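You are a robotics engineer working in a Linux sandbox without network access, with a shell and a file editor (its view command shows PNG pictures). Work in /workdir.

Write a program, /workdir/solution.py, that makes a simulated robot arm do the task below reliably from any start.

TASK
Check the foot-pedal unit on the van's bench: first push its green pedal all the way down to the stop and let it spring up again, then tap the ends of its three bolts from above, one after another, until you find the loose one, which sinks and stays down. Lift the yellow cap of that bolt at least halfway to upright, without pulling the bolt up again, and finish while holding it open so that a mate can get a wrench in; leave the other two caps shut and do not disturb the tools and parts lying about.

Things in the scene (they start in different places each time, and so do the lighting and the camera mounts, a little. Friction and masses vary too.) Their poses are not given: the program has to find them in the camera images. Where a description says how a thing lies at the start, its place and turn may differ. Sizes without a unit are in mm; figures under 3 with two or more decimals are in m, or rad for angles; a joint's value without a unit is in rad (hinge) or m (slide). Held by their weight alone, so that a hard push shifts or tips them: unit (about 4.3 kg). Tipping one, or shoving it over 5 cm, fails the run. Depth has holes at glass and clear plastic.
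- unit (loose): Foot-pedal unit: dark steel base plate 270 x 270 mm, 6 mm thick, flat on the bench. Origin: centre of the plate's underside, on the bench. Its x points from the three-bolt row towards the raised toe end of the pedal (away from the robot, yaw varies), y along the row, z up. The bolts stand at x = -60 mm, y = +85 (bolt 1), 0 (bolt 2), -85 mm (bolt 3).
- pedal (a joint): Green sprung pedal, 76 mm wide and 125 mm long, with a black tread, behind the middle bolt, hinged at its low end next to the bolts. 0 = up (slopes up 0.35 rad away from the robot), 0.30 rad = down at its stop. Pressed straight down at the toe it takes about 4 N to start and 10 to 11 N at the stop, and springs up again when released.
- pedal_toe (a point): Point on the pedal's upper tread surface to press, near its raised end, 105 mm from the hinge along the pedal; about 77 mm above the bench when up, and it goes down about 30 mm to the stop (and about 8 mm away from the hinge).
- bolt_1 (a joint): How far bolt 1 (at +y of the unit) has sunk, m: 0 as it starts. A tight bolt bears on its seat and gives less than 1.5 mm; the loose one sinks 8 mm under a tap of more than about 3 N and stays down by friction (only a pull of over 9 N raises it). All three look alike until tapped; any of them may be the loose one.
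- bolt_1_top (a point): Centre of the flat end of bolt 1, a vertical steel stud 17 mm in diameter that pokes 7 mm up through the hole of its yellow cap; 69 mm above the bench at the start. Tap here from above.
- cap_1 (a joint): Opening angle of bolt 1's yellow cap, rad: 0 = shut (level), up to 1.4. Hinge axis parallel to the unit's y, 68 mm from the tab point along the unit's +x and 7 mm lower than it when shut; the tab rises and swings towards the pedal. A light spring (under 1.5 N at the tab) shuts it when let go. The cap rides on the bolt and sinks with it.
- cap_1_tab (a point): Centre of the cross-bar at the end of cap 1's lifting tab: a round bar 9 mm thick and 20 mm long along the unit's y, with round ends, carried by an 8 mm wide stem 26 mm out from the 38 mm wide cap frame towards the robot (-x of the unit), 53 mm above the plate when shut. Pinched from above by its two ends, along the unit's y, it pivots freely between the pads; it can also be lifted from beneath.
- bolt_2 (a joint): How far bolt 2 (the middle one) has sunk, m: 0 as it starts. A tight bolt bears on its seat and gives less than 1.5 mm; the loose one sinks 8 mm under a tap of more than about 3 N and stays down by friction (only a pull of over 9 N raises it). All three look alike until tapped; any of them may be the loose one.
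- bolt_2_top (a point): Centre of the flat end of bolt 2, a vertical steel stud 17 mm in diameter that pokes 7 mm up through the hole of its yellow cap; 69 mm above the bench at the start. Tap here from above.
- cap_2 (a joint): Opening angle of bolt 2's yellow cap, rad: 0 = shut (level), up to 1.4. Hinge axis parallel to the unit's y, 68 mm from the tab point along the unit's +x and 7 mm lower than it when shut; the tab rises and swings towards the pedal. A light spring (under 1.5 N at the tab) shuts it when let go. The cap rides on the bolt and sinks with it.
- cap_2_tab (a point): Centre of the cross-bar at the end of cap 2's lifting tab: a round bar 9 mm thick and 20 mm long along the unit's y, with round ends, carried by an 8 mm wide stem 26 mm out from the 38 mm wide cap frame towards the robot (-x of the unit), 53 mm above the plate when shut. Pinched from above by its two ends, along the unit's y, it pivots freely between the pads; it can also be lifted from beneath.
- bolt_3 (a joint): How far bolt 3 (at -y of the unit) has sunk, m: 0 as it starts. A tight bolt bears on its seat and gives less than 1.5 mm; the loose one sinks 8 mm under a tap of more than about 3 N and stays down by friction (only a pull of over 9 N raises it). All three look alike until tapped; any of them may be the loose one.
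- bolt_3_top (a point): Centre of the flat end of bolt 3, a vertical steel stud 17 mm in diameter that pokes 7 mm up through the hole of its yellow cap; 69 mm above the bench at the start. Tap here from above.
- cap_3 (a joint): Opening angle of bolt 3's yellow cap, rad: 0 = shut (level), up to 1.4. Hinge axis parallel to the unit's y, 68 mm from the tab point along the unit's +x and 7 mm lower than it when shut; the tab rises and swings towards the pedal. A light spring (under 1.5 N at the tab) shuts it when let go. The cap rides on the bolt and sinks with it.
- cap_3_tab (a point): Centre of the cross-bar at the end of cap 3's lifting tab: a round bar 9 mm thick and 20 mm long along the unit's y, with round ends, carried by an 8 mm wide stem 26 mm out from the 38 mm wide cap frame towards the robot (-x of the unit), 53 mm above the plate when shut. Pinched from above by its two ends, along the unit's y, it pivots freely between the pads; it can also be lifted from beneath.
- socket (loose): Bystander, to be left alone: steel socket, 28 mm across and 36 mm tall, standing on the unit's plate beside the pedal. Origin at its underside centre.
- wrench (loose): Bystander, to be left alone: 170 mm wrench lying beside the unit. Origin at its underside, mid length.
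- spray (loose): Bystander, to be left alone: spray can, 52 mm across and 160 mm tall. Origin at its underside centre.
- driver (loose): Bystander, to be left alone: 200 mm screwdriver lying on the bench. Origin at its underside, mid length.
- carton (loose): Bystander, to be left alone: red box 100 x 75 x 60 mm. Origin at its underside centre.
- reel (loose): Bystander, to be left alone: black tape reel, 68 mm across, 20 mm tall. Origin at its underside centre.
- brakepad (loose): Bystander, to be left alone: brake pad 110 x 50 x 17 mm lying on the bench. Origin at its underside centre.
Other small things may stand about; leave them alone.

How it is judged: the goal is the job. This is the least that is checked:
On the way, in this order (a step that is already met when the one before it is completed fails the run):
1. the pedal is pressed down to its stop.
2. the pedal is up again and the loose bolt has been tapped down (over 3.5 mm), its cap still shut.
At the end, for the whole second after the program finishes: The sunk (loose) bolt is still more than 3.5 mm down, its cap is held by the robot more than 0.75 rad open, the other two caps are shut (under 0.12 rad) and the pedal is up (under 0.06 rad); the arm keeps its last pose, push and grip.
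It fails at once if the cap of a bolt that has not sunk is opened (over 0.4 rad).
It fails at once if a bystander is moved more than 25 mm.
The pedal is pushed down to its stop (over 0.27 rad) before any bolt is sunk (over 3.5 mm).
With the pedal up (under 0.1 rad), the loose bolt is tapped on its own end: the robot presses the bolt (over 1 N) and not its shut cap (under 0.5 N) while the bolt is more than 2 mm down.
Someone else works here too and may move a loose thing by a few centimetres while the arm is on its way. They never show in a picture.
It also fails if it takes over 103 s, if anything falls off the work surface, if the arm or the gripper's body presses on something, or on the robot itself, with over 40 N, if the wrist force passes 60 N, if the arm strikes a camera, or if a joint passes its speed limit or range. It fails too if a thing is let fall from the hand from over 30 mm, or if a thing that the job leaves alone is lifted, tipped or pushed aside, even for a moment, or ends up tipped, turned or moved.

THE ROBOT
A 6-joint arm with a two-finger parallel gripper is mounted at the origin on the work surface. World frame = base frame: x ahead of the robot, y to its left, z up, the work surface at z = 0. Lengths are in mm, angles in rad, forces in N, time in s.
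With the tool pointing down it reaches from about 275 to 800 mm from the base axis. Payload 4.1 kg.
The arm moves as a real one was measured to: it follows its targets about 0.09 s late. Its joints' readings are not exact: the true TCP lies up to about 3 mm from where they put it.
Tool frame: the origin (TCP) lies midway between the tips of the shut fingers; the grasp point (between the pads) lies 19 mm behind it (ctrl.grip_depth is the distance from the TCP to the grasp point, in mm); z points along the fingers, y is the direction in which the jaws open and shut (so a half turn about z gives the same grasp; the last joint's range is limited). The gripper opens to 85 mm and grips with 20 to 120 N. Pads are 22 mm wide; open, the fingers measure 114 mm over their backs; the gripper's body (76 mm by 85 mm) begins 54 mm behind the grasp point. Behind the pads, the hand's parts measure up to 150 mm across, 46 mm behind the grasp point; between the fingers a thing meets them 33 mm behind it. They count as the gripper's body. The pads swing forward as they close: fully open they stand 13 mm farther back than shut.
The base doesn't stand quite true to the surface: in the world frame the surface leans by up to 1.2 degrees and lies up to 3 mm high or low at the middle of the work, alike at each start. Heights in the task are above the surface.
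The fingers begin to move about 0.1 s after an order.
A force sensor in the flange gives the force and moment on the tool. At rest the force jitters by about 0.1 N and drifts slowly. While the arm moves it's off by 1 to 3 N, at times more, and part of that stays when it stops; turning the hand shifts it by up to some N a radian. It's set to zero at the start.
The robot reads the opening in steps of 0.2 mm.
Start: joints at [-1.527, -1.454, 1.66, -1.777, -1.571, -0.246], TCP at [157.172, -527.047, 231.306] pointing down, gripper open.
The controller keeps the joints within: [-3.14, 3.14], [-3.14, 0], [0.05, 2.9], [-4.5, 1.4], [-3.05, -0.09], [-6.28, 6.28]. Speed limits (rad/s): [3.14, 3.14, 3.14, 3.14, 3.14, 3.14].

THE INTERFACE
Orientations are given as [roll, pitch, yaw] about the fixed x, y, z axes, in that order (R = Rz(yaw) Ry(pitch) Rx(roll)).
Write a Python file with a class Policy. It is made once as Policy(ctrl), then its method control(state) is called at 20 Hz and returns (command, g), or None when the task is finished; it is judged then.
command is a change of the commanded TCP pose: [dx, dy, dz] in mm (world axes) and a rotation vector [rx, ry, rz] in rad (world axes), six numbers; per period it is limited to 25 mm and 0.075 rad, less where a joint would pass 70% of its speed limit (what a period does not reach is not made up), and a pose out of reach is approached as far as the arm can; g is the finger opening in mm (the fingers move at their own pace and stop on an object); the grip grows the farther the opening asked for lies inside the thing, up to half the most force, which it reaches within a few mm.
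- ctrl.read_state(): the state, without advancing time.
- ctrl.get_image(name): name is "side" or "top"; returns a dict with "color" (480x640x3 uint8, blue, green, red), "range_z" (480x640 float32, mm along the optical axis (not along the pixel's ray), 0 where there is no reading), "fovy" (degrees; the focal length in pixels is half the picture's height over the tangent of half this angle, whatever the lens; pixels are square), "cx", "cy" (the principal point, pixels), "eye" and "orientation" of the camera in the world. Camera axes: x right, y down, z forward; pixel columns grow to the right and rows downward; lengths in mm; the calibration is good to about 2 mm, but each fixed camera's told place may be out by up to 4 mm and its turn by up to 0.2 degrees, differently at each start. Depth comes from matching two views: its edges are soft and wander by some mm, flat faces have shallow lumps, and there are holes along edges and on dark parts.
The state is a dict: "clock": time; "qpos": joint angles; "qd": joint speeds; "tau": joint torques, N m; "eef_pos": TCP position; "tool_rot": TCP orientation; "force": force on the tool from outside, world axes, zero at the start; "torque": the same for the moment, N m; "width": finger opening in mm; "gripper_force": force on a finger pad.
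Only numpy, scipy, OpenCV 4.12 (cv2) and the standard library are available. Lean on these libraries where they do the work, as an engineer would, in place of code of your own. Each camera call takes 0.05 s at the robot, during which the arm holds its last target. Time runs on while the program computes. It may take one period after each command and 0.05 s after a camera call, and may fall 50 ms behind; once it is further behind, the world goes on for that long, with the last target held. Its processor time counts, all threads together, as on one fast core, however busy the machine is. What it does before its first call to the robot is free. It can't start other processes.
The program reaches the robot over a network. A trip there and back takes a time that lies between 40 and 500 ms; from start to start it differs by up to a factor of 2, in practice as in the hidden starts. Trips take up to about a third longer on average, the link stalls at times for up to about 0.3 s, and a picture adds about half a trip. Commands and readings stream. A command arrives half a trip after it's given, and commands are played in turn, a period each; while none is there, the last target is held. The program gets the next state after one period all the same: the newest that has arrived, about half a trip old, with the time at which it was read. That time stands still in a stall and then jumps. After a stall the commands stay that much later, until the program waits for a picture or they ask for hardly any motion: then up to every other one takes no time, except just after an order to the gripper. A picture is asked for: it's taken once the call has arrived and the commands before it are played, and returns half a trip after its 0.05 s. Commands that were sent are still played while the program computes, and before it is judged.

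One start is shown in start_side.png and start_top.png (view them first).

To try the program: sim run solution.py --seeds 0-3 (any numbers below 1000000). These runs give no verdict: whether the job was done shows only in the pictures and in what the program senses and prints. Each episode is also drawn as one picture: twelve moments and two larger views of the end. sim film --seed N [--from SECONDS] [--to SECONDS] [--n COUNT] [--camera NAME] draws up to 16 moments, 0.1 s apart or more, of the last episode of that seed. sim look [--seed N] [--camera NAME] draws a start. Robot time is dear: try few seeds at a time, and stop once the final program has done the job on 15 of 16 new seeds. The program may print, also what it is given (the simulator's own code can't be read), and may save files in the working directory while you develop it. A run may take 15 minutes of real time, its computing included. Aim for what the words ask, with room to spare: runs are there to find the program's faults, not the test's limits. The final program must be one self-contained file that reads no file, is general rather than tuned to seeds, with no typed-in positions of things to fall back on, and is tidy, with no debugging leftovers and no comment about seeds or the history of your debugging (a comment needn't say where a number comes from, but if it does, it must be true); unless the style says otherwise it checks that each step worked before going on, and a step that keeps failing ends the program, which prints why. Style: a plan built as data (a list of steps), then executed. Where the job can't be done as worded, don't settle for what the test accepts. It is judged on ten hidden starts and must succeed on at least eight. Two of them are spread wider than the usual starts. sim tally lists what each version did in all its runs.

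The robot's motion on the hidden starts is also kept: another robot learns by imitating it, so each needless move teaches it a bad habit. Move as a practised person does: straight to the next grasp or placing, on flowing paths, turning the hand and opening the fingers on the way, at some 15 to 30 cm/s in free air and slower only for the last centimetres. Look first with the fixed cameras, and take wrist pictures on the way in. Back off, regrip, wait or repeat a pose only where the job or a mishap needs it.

View /workdir/start_side.png

View /workdir/start_top.png

```bash
cd /workdir; ls -la; sim --help; sim run --help; sim look --help; sim film --help; nproc; python3 -V
```

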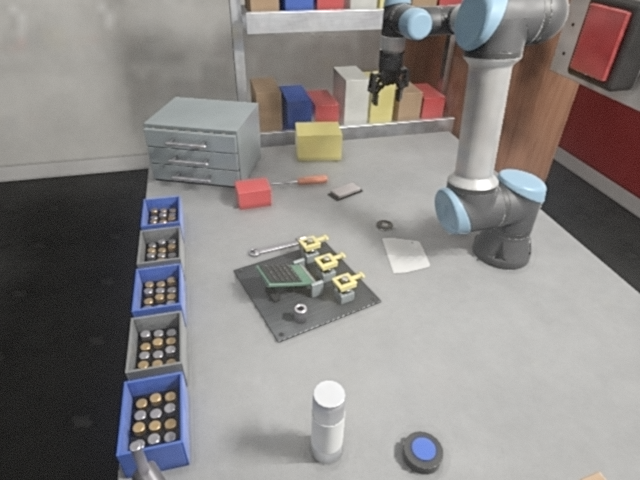

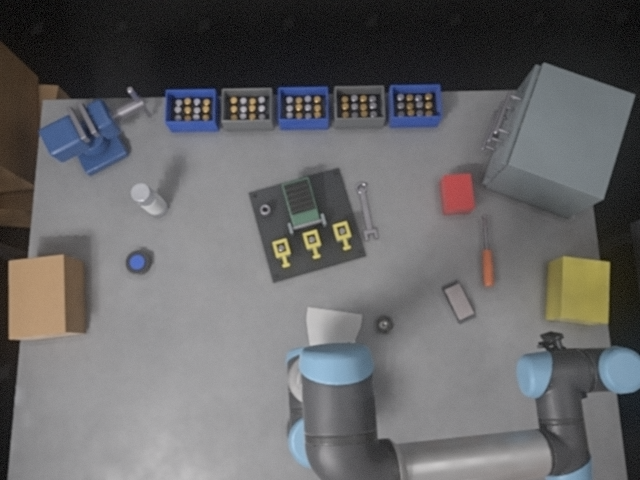

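```text
total 812
drwxr-xr-x  3 agent agent   4096 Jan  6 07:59 .
drwxr-xr-x 23 root  root    4096 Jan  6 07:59 ..
drwxr-xr-x  2 agent agent   4096 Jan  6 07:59 pics
-rw-r--r--  1 agent agent 406750 Jan  1  1970 start_side.png
-rw-r--r--  1 agent agent 409446 Jan  1  1970 start_top.png
usage: sim [-h] {run,look,film,tally} ...

positional arguments:
  {run,look,film,tally}

options:
  -h, --help            show this help message and exit
usage: sim run [-h] [--seeds SEEDS] [--film] program

positional arguments:
  program

options:
  -h, --help     show this help message and exit
  --seeds SEEDS
  --film
usage: sim look [-h] [--seed SEED] [--camera CAMERA]

options:
  -h, --help       show this help message and exit
  --seed SEED
  --camera CAMERA
usage: sim film [-h] [--seed SEED] [--from START] [--to STOP] [--n N]
                [--camera CAMERA]

options:
  -h, --help       show this help message and exit
  --seed SEED
  --from START
  --to STOP
  --n N
  --camera CAMERA
4
Python 3.13.15
```

```bash
cd /workdir; mkdir -p data; cat > probe.py <<'E'
import numpy as np, pickle, time, os
class Policy:
    def __init__(s, ctrl):
        s.c=ctrl; s.n=0
        print([a for a in dir(ctrl) if not a.startswith('_')], ctrl.grip_depth)
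        st=ctrl.read_state(); print(st)
        d={}
        for k in range(2):
          for n in ('top','side'):
            d[n+str(k)]=ctrl.get_image(n); print(n, ctrl.read_state()['clock'])
        print({k:v for k,v in d['top0'].items() if k not in('color','range_z')})
        print({k:v for k,v in d['side0'].items() if k not in('color','range_z')})
        i=len(os.listdir('/workdir/data'))
        pickle.dump(d,open('/workdir/data/p%d_%d.pkl'%(i,int(abs(d['top0']['eye'][0])*1000)),'wb'))
    def control(s, st):
        s.n+=1
        print(st['clock'])
        if s.n>3: return None
        return [0]*6, 85
E
sim run probe.py --seeds 0-3; ls data pics; sim tally
```

```text
seed 0: ran (3.82 s)
  peaks (forces smoothed over 0.04 s; joint_speed as a share of its limit): {'wrist_N': 0.02, 'joint_speed': 0.0}
  printed:
    ['MotionError', 'get_image', 'grip_depth', 'read_state'] 18.700000000000003
    {'clock': 0.0, 'qpos': array([-1.52712 , -1.453512,  1.660032, -1.777296, -1.5708  , -0.246132]), 'qd': array([ 8.60786214e-04, -6.47642698e-04, -1.98064771e-03, -4.22841692e-04,
           -1.66548725e-03,  3.59656745e-05]), 'tau': array([ 3.71840883e-02, -2.81855738e+01, -2.26241671e+01, -2.50660303e+00,
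           -8.37174417e-03,  2.10719710e-03]), 'eef_pos': array([ 157.16058921, -527.03685101,  231.29665076]), 'tool_rot': array([-3.14159126e+00,  2.06091810e-05, -1.28098800e+00]), 'force': array([0., 0., 0.]), 'torque': array([-7.81701398e-05, -1.09987884e-03,  6.65328149e-04]), 'gripper_force': 0.0, 'width': 85.34}
    top 0.3833
    side 0.9333
    top 1.475
    side 2.0333
    {'fovy': 48.46188599815552, 'cx': 323.30157673817655, 'cy': 239.5463645515568, 'eye': array([ 181.75779627,  -29.62076783, 1457.28889179]), 'orientation': array([-2.91549221, -0.00431912, -1.59051517])}
    {'fovy': 54.84621239752225, 'cx': 316.861744580277, 'cy': 241.3525535783941, 'eye': array([731.93772496, 844.92062086, 757.61198942]), 'orientation': array([-2.2123574 , -0.01116686,  2.89671109])}
    2.0333
    2.0833
    2.1333
    2.175
seed 1: ran (3.69 s)
  peaks (forces smoothed over 0.04 s; joint_speed as a share of its limit): {'wrist_N': 0.02, 'joint_speed': 0.0}
  printed:
    ['MotionError', 'get_image', 'grip_depth', 'read_state'] 18.700000000000003
    {'clock': 0.0, 'qpos': array([-1.527096, -1.453488,  1.660008, -1.777308, -1.5708  , -0.246096]), 'qd': array([-0.00028739,  0.00016174, -0.00173576,  0.00019908,  0.00152953,
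            0.0014847 ]), 'tau': array([ 3.83142887e-02, -2.81924081e+01, -2.26215876e+01, -2.50582903e+00,
           -2.61249463e-03,  4.87587890e-03]), 'eef_pos': array([ 157.17382392, -527.04647693,  231.29665703]), 'tool_rot': array([ 3.14159112e+00,  8.97078027e-06, -1.28100000e+00]), 'force': array([0., 0., 0.]), 'torque': array([0.01274822, 0.00849832, 0.00480367]), 'gripper_force': 0.0, 'width': 85.34}
    top 0.375
    side 0.9
    top 1.4167
    side 1.925
    {'fovy': 48.46188599815552, 'cx': 323.30157673817655, 'cy': 239.5463645515568, 'eye': array([ 166.65794925,  -19.65566582, 1479.82676081]), 'orientation': array([-2.90962933e+00,  2.11755558e-03, -1.60618830e+00])}
    {'fovy': 54.84621239752225, 'cx': 316.861744580277, 'cy': 241.3525535783941, 'eye': array([731.40648675, 859.54969032, 771.69324241]), 'orientation': array([-2.22122103,  0.02307424,  2.86732599])}
    1.925
    1.9833
    2.0333
    2.0833
seed 2: ran (3.97 s)
  peaks (forces smoothed over 0.04 s; joint_speed as a share of its limit): {'wrist_N': 0.02, 'joint_speed': 0.0}
  printed:
    ['MotionError', 'get_image', 'grip_depth', 'read_state'] 18.700000000000003
    {'clock': 0.0, 'qpos': array([-1.527072, -1.453488,  1.66002 , -1.777296, -1.570812, -0.246072]), 'qd': array([-0.00049444, -0.0008749 ,  0.00073793,  0.00086725,  0.00072501,
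           -0.00118491]), 'tau': array([ 3.72028113e-02, -2.81970022e+01, -2.26243707e+01, -2.50670693e+00,
           -7.89883252e-03, -3.73177673e-03]), 'eef_pos': array([ 157.18286635, -527.03532895,  231.28965316]), 'tool_rot': array([ 3.14158533e+00,  3.51709395e-05, -1.28100000e+00]), 'force': array([0., 0., 0.]), 'torque': array([-0.0001957 ,  0.00185204,  0.00139661]), 'gripper_force': 0.0, 'width': 85.34}
    top 0.3917
    side 0.9833
    top 1.575
    side 2.1583
    {'fovy': 48.46188599815552, 'cx': 323.30157673817655, 'cy': 239.5463645515568, 'eye': array([ 176.32502118,   -1.72410723, 1482.81348376]), 'orientation': array([-2.91195259, -0.00945716, -1.64729957])}
    {'fovy': 54.84621239752225, 'cx': 316.861744580277, 'cy': 241.3525535783941, 'eye': array([727.06284519, 862.38849168, 793.06521373]), 'orientation': array([-2.22926515e+00,  3.66707533e-04,  2.91251324e+00])}
    2.1583
    2.2
    2.2583
    2.3
seed 3: ran (3.23 s)
  peaks (forces smoothed over 0.04 s; joint_speed as a share of its limit): {'wrist_N': 0.02, 'joint_speed': 0.0}
  printed:
    ['MotionError', 'get_image', 'grip_depth', 'read_state'] 18.700000000000003
    {'clock': 0.0, 'qpos': array([-1.527096, -1.453488,  1.659996, -1.777296, -1.570776, -0.246096]), 'qd': array([-0.00076788,  0.00069864, -0.00013621,  0.00119776, -0.00060905,
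           -0.00079499]), 'tau': array([ 3.28406978e-02, -2.82047208e+01, -2.26255449e+01, -2.50085979e+00,
           -5.43943411e-03, -7.24935374e-04]), 'eef_pos': array([ 157.18042139, -527.04715391,  231.30126113]), 'tool_rot': array([-3.14157091e+00,  3.12391349e-06, -1.28100000e+00]), 'force': array([0., 0., 0.]), 'torque': array([-0.01003597,  0.00157191,  0.00765067]), 'gripper_force': 0.0, 'width': 85.34}
    top 0.2917
    side 0.7167
    top 1.1167
    side 1.5417
    {'fovy': 48.46188599815552, 'cx': 323.30157673817655, 'cy': 239.5463645515568, 'eye': array([ 189.58326246,  -18.63767967, 1484.29575173]), 'orientation': array([-2.93808122, -0.01361137, -1.49369758])}
    {'fovy': 54.84621239752225, 'cx': 316.861744580277, 'cy': 241.3525535783941, 'eye': array([711.52986078, 866.85544509, 757.16006988]), 'orientation': array([-2.18800531e+00, -2.15573523e-03,  2.90100805e+00])}
    1.5417
    1.5917
    1.6333
    1.6917
seed 0 drawn, picture: /workdir/pics/film_4_0.png
seed 1 drawn, picture: /workdir/pics/film_4_1.png
seed 2 drawn, picture: /workdir/pics/film_4_2.png
seed 3 drawn, picture: /workdir/pics/film_4_3.png
4 run
data:
p0_189583.pkl
p1_166657.pkl
p2_176325.pkl
p3_181757.pkl

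pics:
film_4_0.png
film_4_1.png
film_4_2.png
film_4_3.png
version 1, probe.py: 4 runs, on seeds 0-3; peak wrist force 0 N, highest fall 0 mm, largest shift of a thing to be left alone 0 mm
The program as it stands hasn't run.
```

```bash
cd /workdir; cat > view.py <<'E'
import pickle,glob,cv2,numpy as np
from scipy.spatial.transform import Rotation as Rot
def cloud(im):
    f=240/np.tan(np.radians(im['fovy'])/2)
    v,u=np.mgrid[:480,:640]; z=im['range_z']
    P=np.dstack([(u-im['cx'])/f*z,(v-im['cy'])/f*z,z])
    R=Rot.from_euler('xyz',im['orientation']).as_matrix()
    return P@R.T+im['eye']
if __name__=='__main__':
  for i,fn in enumerate(sorted(glob.glob('data/p*.pkl'))):
    d=pickle.load(open(fn,'rb')); rows=[]
    for n in('top0','side0'):
        im=d[n]; hsv=cv2.cvtColor(im['color'],cv2.COLOR_BGR2HSV); P=cloud(im)
        g=(hsv[...,0]>55)&(hsv[...,0]<90)&(hsv[...,1]>60)&(im['range_z']>0)&(P[...,2]<100)&(P[...,2]>0)
        v,u=np.nonzero(g); cu,cv_=int(np.median(u)),int(np.median(v))
        if n=='top0': cv_+=20
        else: cu+=20
        sl=np.s_[cv_-75:cv_+75,cu-75:cu+75]
        c=cv2.resize(im['color'][sl],None,fx=5,fy=5,interpolation=cv2.INTER_CUBIC)
        h=cv2.applyColorMap(np.clip((P[sl][...,2]+10)*2.5,0,255).astype(np.uint8),cv2.COLORMAP_TURBO); h[im['range_z'][sl]==0]=0
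        rows.append(np.hstack([c,cv2.resize(h,None,fx=5,fy=5,interpolation=cv2.INTER_NEAREST)]))
    cv2.imwrite('pics/v%d.png'%i,np.vstack(rows))
E
python3 view.py
```

View /workdir/pics/v0.png

View /workdir/pics/v1.png

View /workdir/pics/film_4_2.png

```text
numpy/_core/fromnumeric.py:3860: RuntimeWarning: Mean of empty slice.
  return _methods._mean(a, axis=axis, dtype=dtype,
numpy/_core/_methods.py:144: RuntimeWarning: invalid value encountered in scalar divide
  ret = ret.dtype.type(ret / rcount)
Traceback (most recent call last):
  File "/workdir/view.py", line 15, in <module>
    v,u=np.nonzero(g); cu,cv_=int(np.median(u)),int(np.median(v))
                              ~~~^^^^^^^^^^^^^^
ValueError: cannot convert float NaN to integer
```

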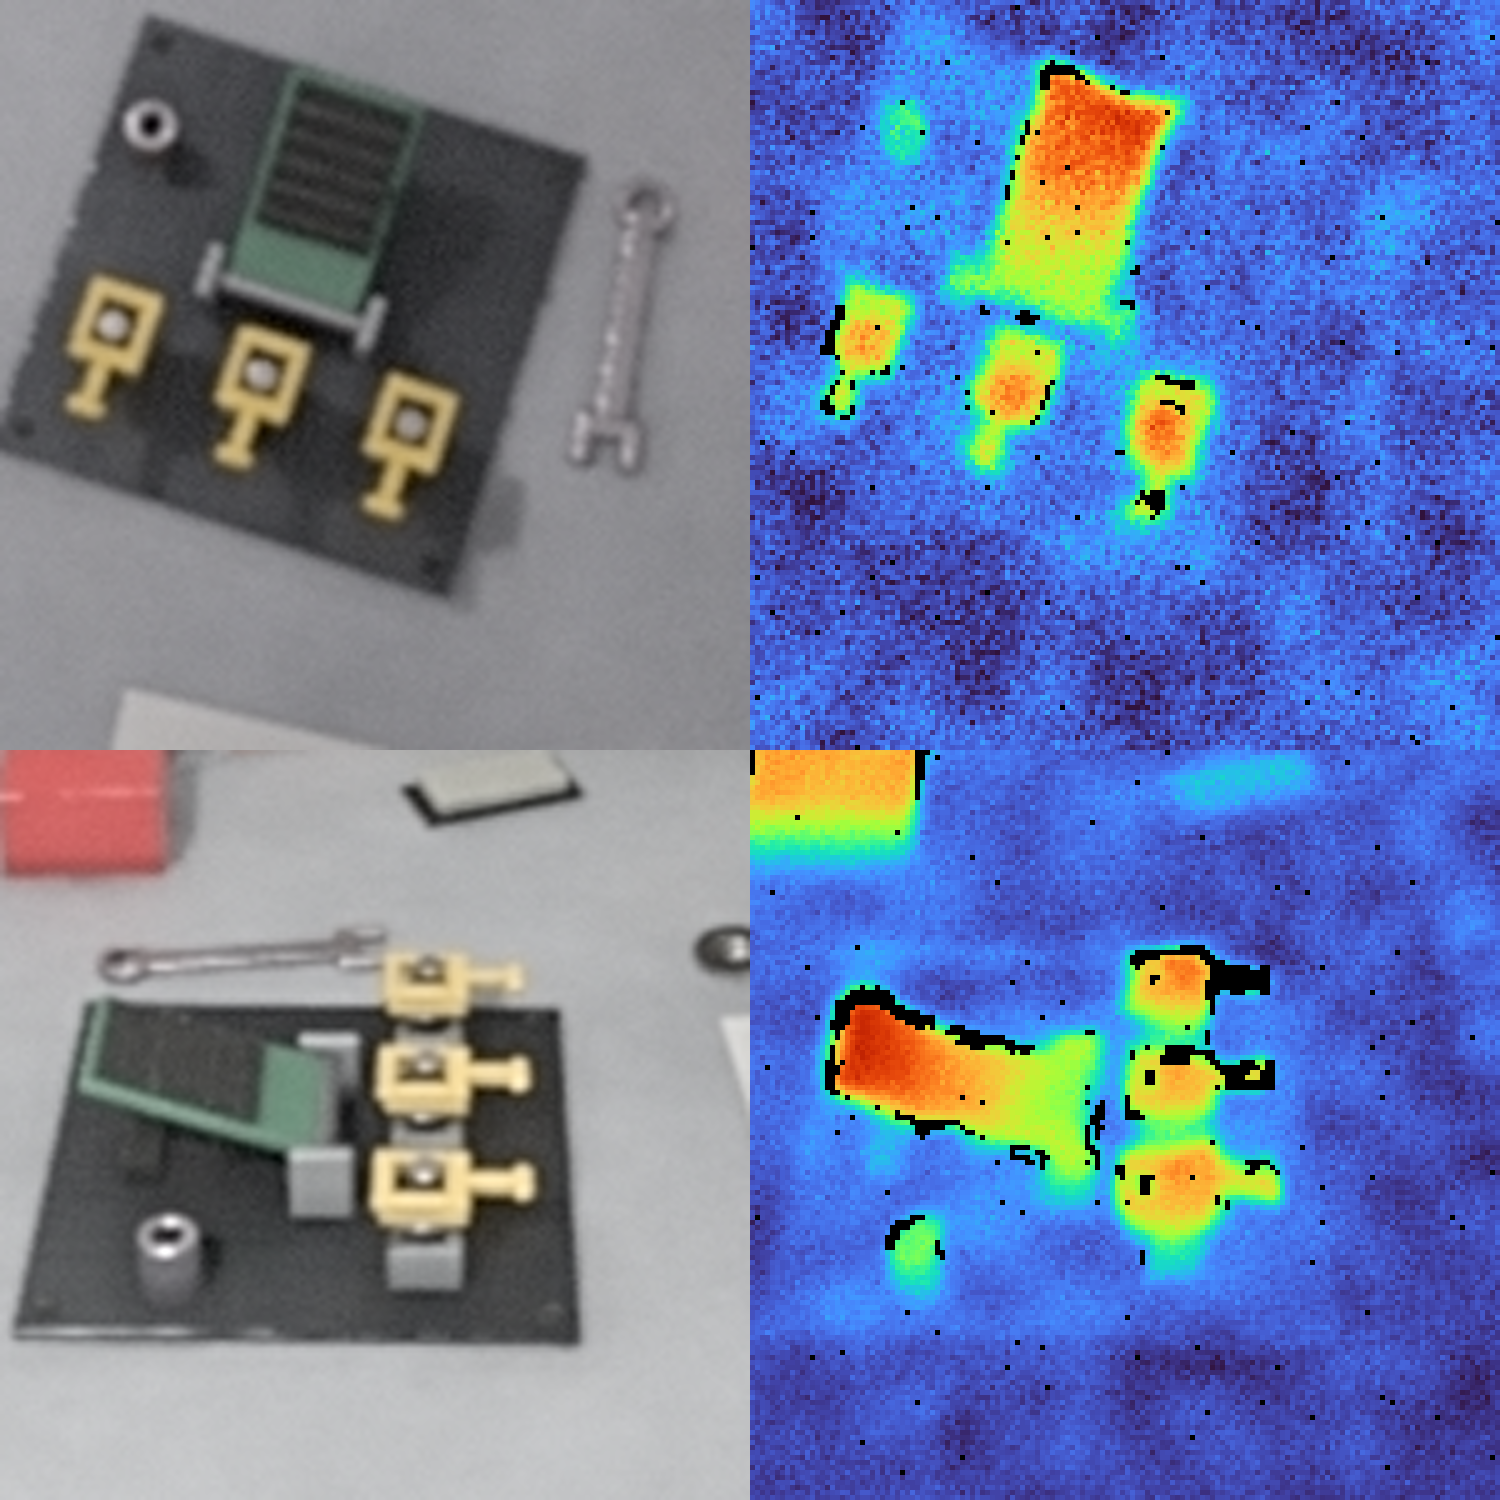

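```text
The path /workdir/pics/v1.png does not exist. Please provide a valid path.
```

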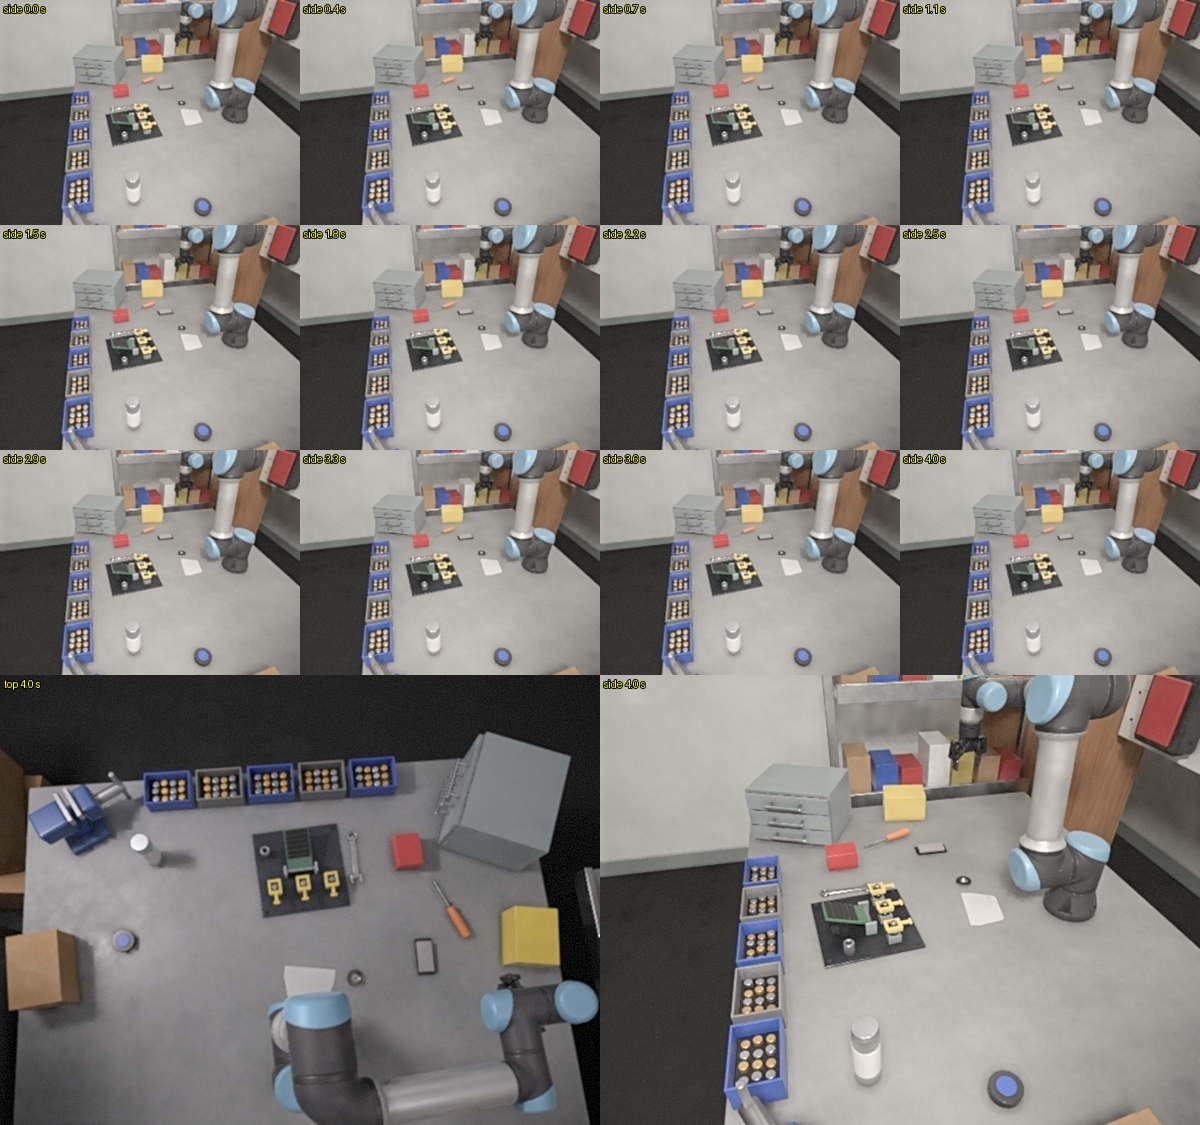

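```bash
cd /workdir; cat > an1.py <<'E'
from view import *
def plane(P,z):
    m=(z>0)&(abs(P[...,2])<25)&(P[...,0]>200)&(P[...,0]<750)&(abs(P[...,1])<450)
    Q=P[m][::5]; A=np.c_[Q[:,0]-520,Q[:,1],np.ones(len(Q))]; w=np.ones(len(Q),bool)
    for t in(15,8,6,6):
        c=np.linalg.lstsq(A[w],Q[w,2],rcond=None)[0]; w=abs(A@c-Q[:,2])<t
    return c,np.std((A@c-Q[:,2])[w])
def proj(im,X):
    f=240/np.tan(np.radians(im['fovy'])/2); R=Rot.from_euler('xyz',im['orientation']).as_matrix()
    q=(X-im['eye'])@R
    return q[...,:2]/q[...,2:]*f+[im['cx'],im['cy']]
if __name__=='__main__':
  rows=[]
  for fn in sorted(glob.glob('data/p*.pkl')):
    d=pickle.load(open(fn,'rb')); row=[]
    for n in('top0','top1','side0','side1'):
        im=d[n];P=cloud(im); c,s=plane(P,im['range_z']); print(fn,n,np.degrees(c[:2]).round(2),c[2].round(1),s.round(1))
        if n[-1]=='0':
            x,y=np.meshgrid(np.arange(800,300,-1.),np.arange(250,-250,-1.),indexing='ij')
            X=np.dstack([x,y,c[0]*(x-520)+c[1]*y+c[2]+6]); uv=proj(im,X).astype(np.float32)
            row.append(cv2.remap(im['color'],uv,None,cv2.INTER_CUBIC))
    rows.append(np.vstack(row))
  cv2.imwrite('pics/a.png',np.hstack(rows))
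E
python3 an1.py
```

View /workdir/pics/a.png

```text
data/p0_189583.pkl top0 [ 0.14 -0.58] -0.6 3.0
data/p0_189583.pkl top1 [ 0.17 -0.55] -0.5 3.1
data/p0_189583.pkl side0 [ 0.19 -0.66] -0.7 2.4
data/p0_189583.pkl side1 [ 0.17 -0.64] -0.9 2.3
data/p1_166657.pkl top0 [ 0.35 -0.19] -0.4 3.1
data/p1_166657.pkl top1 [ 0.41 -0.22] -0.5 3.1
data/p1_166657.pkl side0 [ 0.12 -0.45] 0.5 2.4
data/p1_166657.pkl side1 [ 0.16 -0.45] 0.6 2.4
data/p2_176325.pkl top0 [ 0.58 -0.41] 8.3 3.1
data/p2_176325.pkl top1 [ 0.61 -0.43] 8.5 3.0
data/p2_176325.pkl side0 [ 0.54 -0.43] -3.6 2.5
data/p2_176325.pkl side1 [ 0.55 -0.43] -3.5 2.5
data/p3_181757.pkl top0 [ 0.19 -0.47] 3.6 3.0
data/p3_181757.pkl top1 [ 0.36 -0.47] 3.6 3.1
data/p3_181757.pkl side0 [-0.04 -0.39] -1.3 2.4
data/p3_181757.pkl side1 [ 0.   -0.34] -1.5 2.3
```

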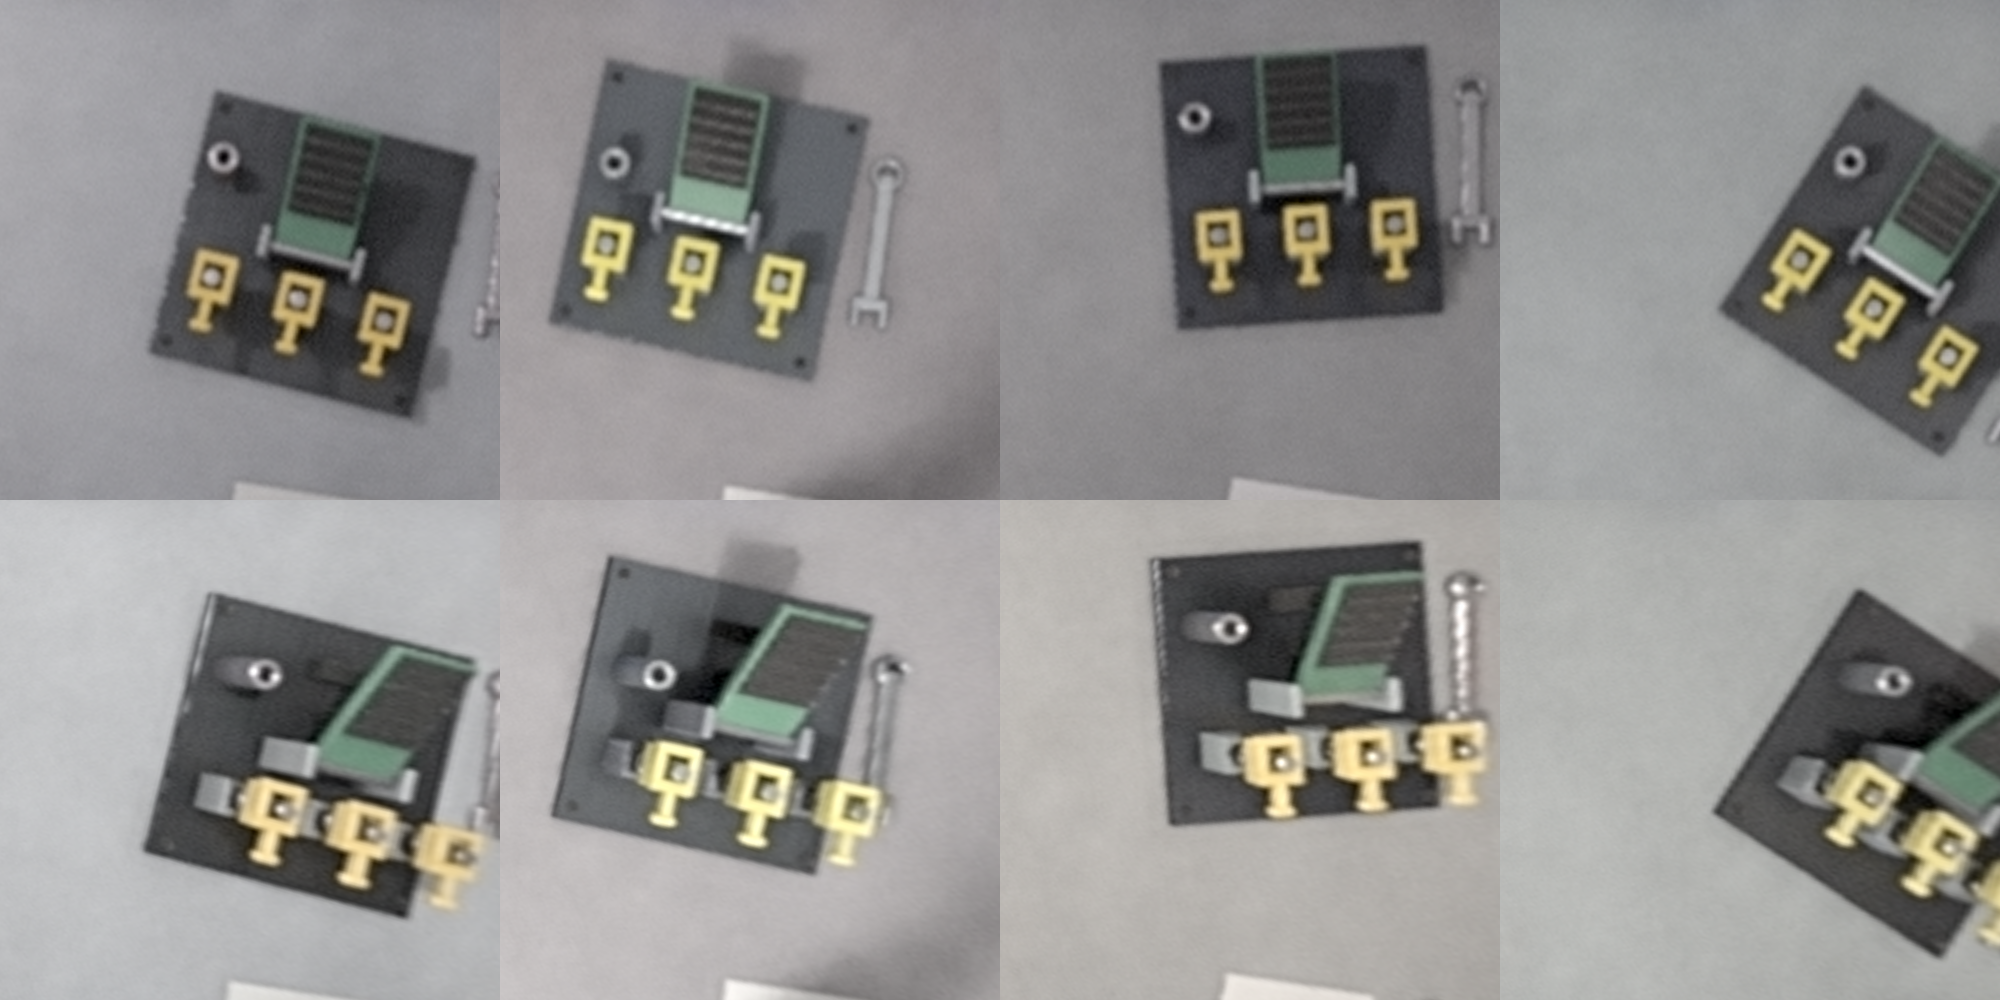

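```bash
cd /workdir; cat > an2.py <<'E'
from an1 import *
from scipy.optimize import least_squares
from scipy.ndimage import map_coordinates
def toW(p,X,c):
    X=np.asarray(X,float); cs,sn=np.cos(p[2]),np.sin(p[2])
    n=np.array([-c[0],-c[1],1]);n/=np.linalg.norm(n)
    ex=np.array([cs,sn,0]);ex-=n*(ex@n);ex/=np.linalg.norm(ex)
    return X@np.array([ex,np.cross(n,ex),n])+[p[0],p[1],c[0]*(p[0]-520)+c[1]*p[1]+c[2]]
def yel(im):
    c=im['color'].astype(np.float32); return np.minimum(c[...,1],c[...,2])-c[...,0]
def coarse(im,c):
    Y=yel(im)>35; P=cloud(im)
    n,l,s,ce=cv2.connectedComponentsWithStats(Y.astype(np.uint8)); pts=[]
    for i in range(1,n):
        if 60<s[i,4]<400:
            m=(l==i)&(im['range_z']>0); q=np.median(P[m],0)
            if 35<q[2]<80 and q[0]<750: pts.append(q)
    pts=np.array(sorted(pts,key=lambda q:-q[1])); d=pts[0]-pts[2]; yaw=np.arctan2(-d[0],d[1])
    m=pts.mean(0); return np.array([m[0]+66*np.cos(yaw),m[1]+66*np.sin(yaw),yaw])
def platefit(im,p,c,free=False):
    G=cv2.cvtColor(im['color'],cv2.COLOR_BGR2GRAY).astype(np.float32)
    p=np.r_[p,0]
    for rng in(14,7,7):
        E=[];
        for k in range(4):
            nrm=np.array([np.cos(k*np.pi/2),np.sin(k*np.pi/2),0]);t=np.array([-nrm[1],nrm[0],0])
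            facing=(toW(p,nrm,c)-toW(p,nrm*0,c))@(im['eye']-toW(p,nrm*135,c))>0
            z=0 if facing else 6
            s=np.arange(-125,126,5.);o=np.arange(-rng,rng+.1,.25)
            X=nrm*(135+o)[None,:,None]+t*s[:,None,None]+[0,0,z]
            uv=proj(im,toW(p,X,c+[0,0,p[3]])); g=map_coordinates(G,[uv[...,1],uv[...,0]],order=3)
            dg=np.gradient(g,axis=1); j=dg.argmax(1)
            for i in range(len(s)):
                E.append((uv[i,j[i]],nrm,z))
        def res(q):
            f=240/np.tan(np.radians(im['fovy'])/2); R=Rot.from_euler('xyz',im['orientation']).as_matrix()
            cc=c+[0,0,q[3]*free]
            O=toW(q,[0,0,0],cc);A=toW(q,np.eye(3),cc)-O
            uv=np.array([e[0] for e in E]);N=np.array([e[1] for e in E]);z=np.array([e[2] for e in E])
            r=np.c_[(uv-[im['cx'],im['cy']])/f,np.ones(len(uv))]@R.T@A.T; e=A@(im['eye']-O)
            X=e+r*((z-e[2])/r[:,2])[:,None]
            return (X*N).sum(1)-135
        r=least_squares(res,p,loss='cauchy',f_scale=1,x_scale=[1,1,.01,1]);p=r.x
    return p,[round(float(np.median(x)),2) for x in r.fun.reshape(4,-1)]
if __name__=='__main__':
  acc=0;sides=[]
  for fn in sorted(glob.glob('data/p*.pkl')):
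    d=pickle.load(open(fn,'rb')); c=np.array([np.radians(.25),np.radians(-.45),0])
    p0=coarse(d['top0'],c)
    for n in('top0','top1','side0','side1'):
        im=d[n];p,r=platefit(im,p0,c);print(fn,n,p[:2].round(1),np.degrees(p[2]).round(2),r, platefit(im,p0,c,True)[0].round(1))
        if n[0]=='t':
          for yb in(-85,0,85):
            x,y=np.meshgrid(np.arange(-20,-130,-.125),np.arange(35,-35,-.125),indexing='ij')
            uv=proj(im,toW(p,np.dstack([x,y+yb,x*0+60]),c)).astype(np.float32)
            acc=acc+cv2.remap(im['color'],uv,None,cv2.INTER_CUBIC).astype(float)/24
        if n=='side0':
            s=0
            for yb in(85,):
              x,z=np.meshgrid(np.arange(-20,-130,-.25),np.arange(110,0,-.25))
              uv=proj(im,toW(p,np.dstack([x,x*0+yb,z]),c)).astype(np.float32)
              sides.append(cv2.remap(im['color'],uv,None,cv2.INTER_CUBIC))
  a=acc.astype(np.uint8).copy()
  for i in range(0,880,80): cv2.line(a,(0,i),(30,i),(0,0,255)); cv2.putText(a,str(-20-i//8),(32,i+5),0,.5,(255,255,255))
  for j in range(40,560,80): cv2.line(a,(j,0),(j,20),(0,0,255))
  cv2.imwrite('pics/a.png',np.hstack([a,np.vstack([np.hstack(sides[:2]),np.hstack(sides[2:])])]))
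E
python3 an2.py
```

View /workdir/pics/a.png

```text
data/p0_189583.pkl top0 [545.6 -62.6] -14.23 [-0.53, -0.51, -0.24, -0.48] [ 5.467e+02 -6.270e+01 -2.000e-01 -4.900e+00]
data/p0_189583.pkl top1 [545.8 -62.5] -14.23 [-0.76, -0.49, -0.25, -0.51] [ 5.469e+02 -6.260e+01 -2.000e-01 -5.600e+00]
data/p0_189583.pkl side0 [544.3 -60.6] -14.17 [-1.21, -0.48, -1.02, -1.54] [ 5.431e+02 -6.730e+01 -2.000e-01 -6.000e+00]
data/p0_189583.pkl side1 [544.4 -60.6] -14.13 [-1.3, -0.47, -0.95, -1.74] [ 5.431e+02 -6.730e+01 -2.000e-01 -6.000e+00]
data/p1_166657.pkl top0 [580.6  40.8] -12.54 [-0.75, 0.0, -0.26, -0.01] [ 5.809e+02  4.080e+01 -2.000e-01 -9.000e-01]
data/p1_166657.pkl top1 [580.6  40.7] -12.53 [-0.48, 0.25, -0.23, 0.19] [ 5.806e+02  4.070e+01 -2.000e-01  2.000e-01]
data/p1_166657.pkl side0 [584.2  33.6] -12.39 [-1.74, -0.47, -0.73, -3.28] [ 5.823e+02  2.590e+01 -2.000e-01 -8.600e+00]
data/p1_166657.pkl side1 [584.4  33.6] -12.43 [-1.76, -0.25, -0.49, -3.25] [ 5.824e+02  2.610e+01 -2.000e-01 -8.500e+00]
data/p2_176325.pkl top0 [616.1 -52.1] 3.76 [-0.46, -0.22, -0.53, -0.79] [ 6.178e+02 -5.200e+01  1.000e-01 -5.400e+00]
data/p2_176325.pkl top1 [616.3 -52.1] 3.81 [-1.0, -0.26, -0.51, -0.53] [ 6.18e+02 -5.21e+01  1.00e-01 -6.00e+00]
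data/p2_176325.pkl side0 [616.1 -45.9] 4.01 [-0.48, -0.47, -3.77, -4.25] [ 6.158e+02 -5.870e+01  1.000e-01 -1.300e+01]
data/p2_176325.pkl side1 [616.  -45.8] 3.96 [-0.46, -0.49, -3.54, -4.24] [ 6.158e+02 -5.860e+01  1.000e-01 -1.300e+01]
data/p3_181757.pkl top0 [ 530.4 -153.9] -33.14 [-0.53, -0.25, -0.22, -0.25] [ 531.2 -154.    -0.6   -3.6]
data/p3_181757.pkl top1 [ 530.  -153.4] -33.08 [-0.47, -0.26, -0.28, -0.24] [ 530.9 -153.7   -0.6   -3.3]
data/p3_181757.pkl side0 [ 529.5 -149.1] -32.71 [-4.75, -5.02, -0.24, -0.48] [ 522.4 -168.9   -0.6  -14.6]
data/p3_181757.pkl side1 [ 529.6 -148.9] -32.74 [-4.49, -5.25, -0.26, -0.51] [ 522.4 -168.9   -0.6  -14.7]
```

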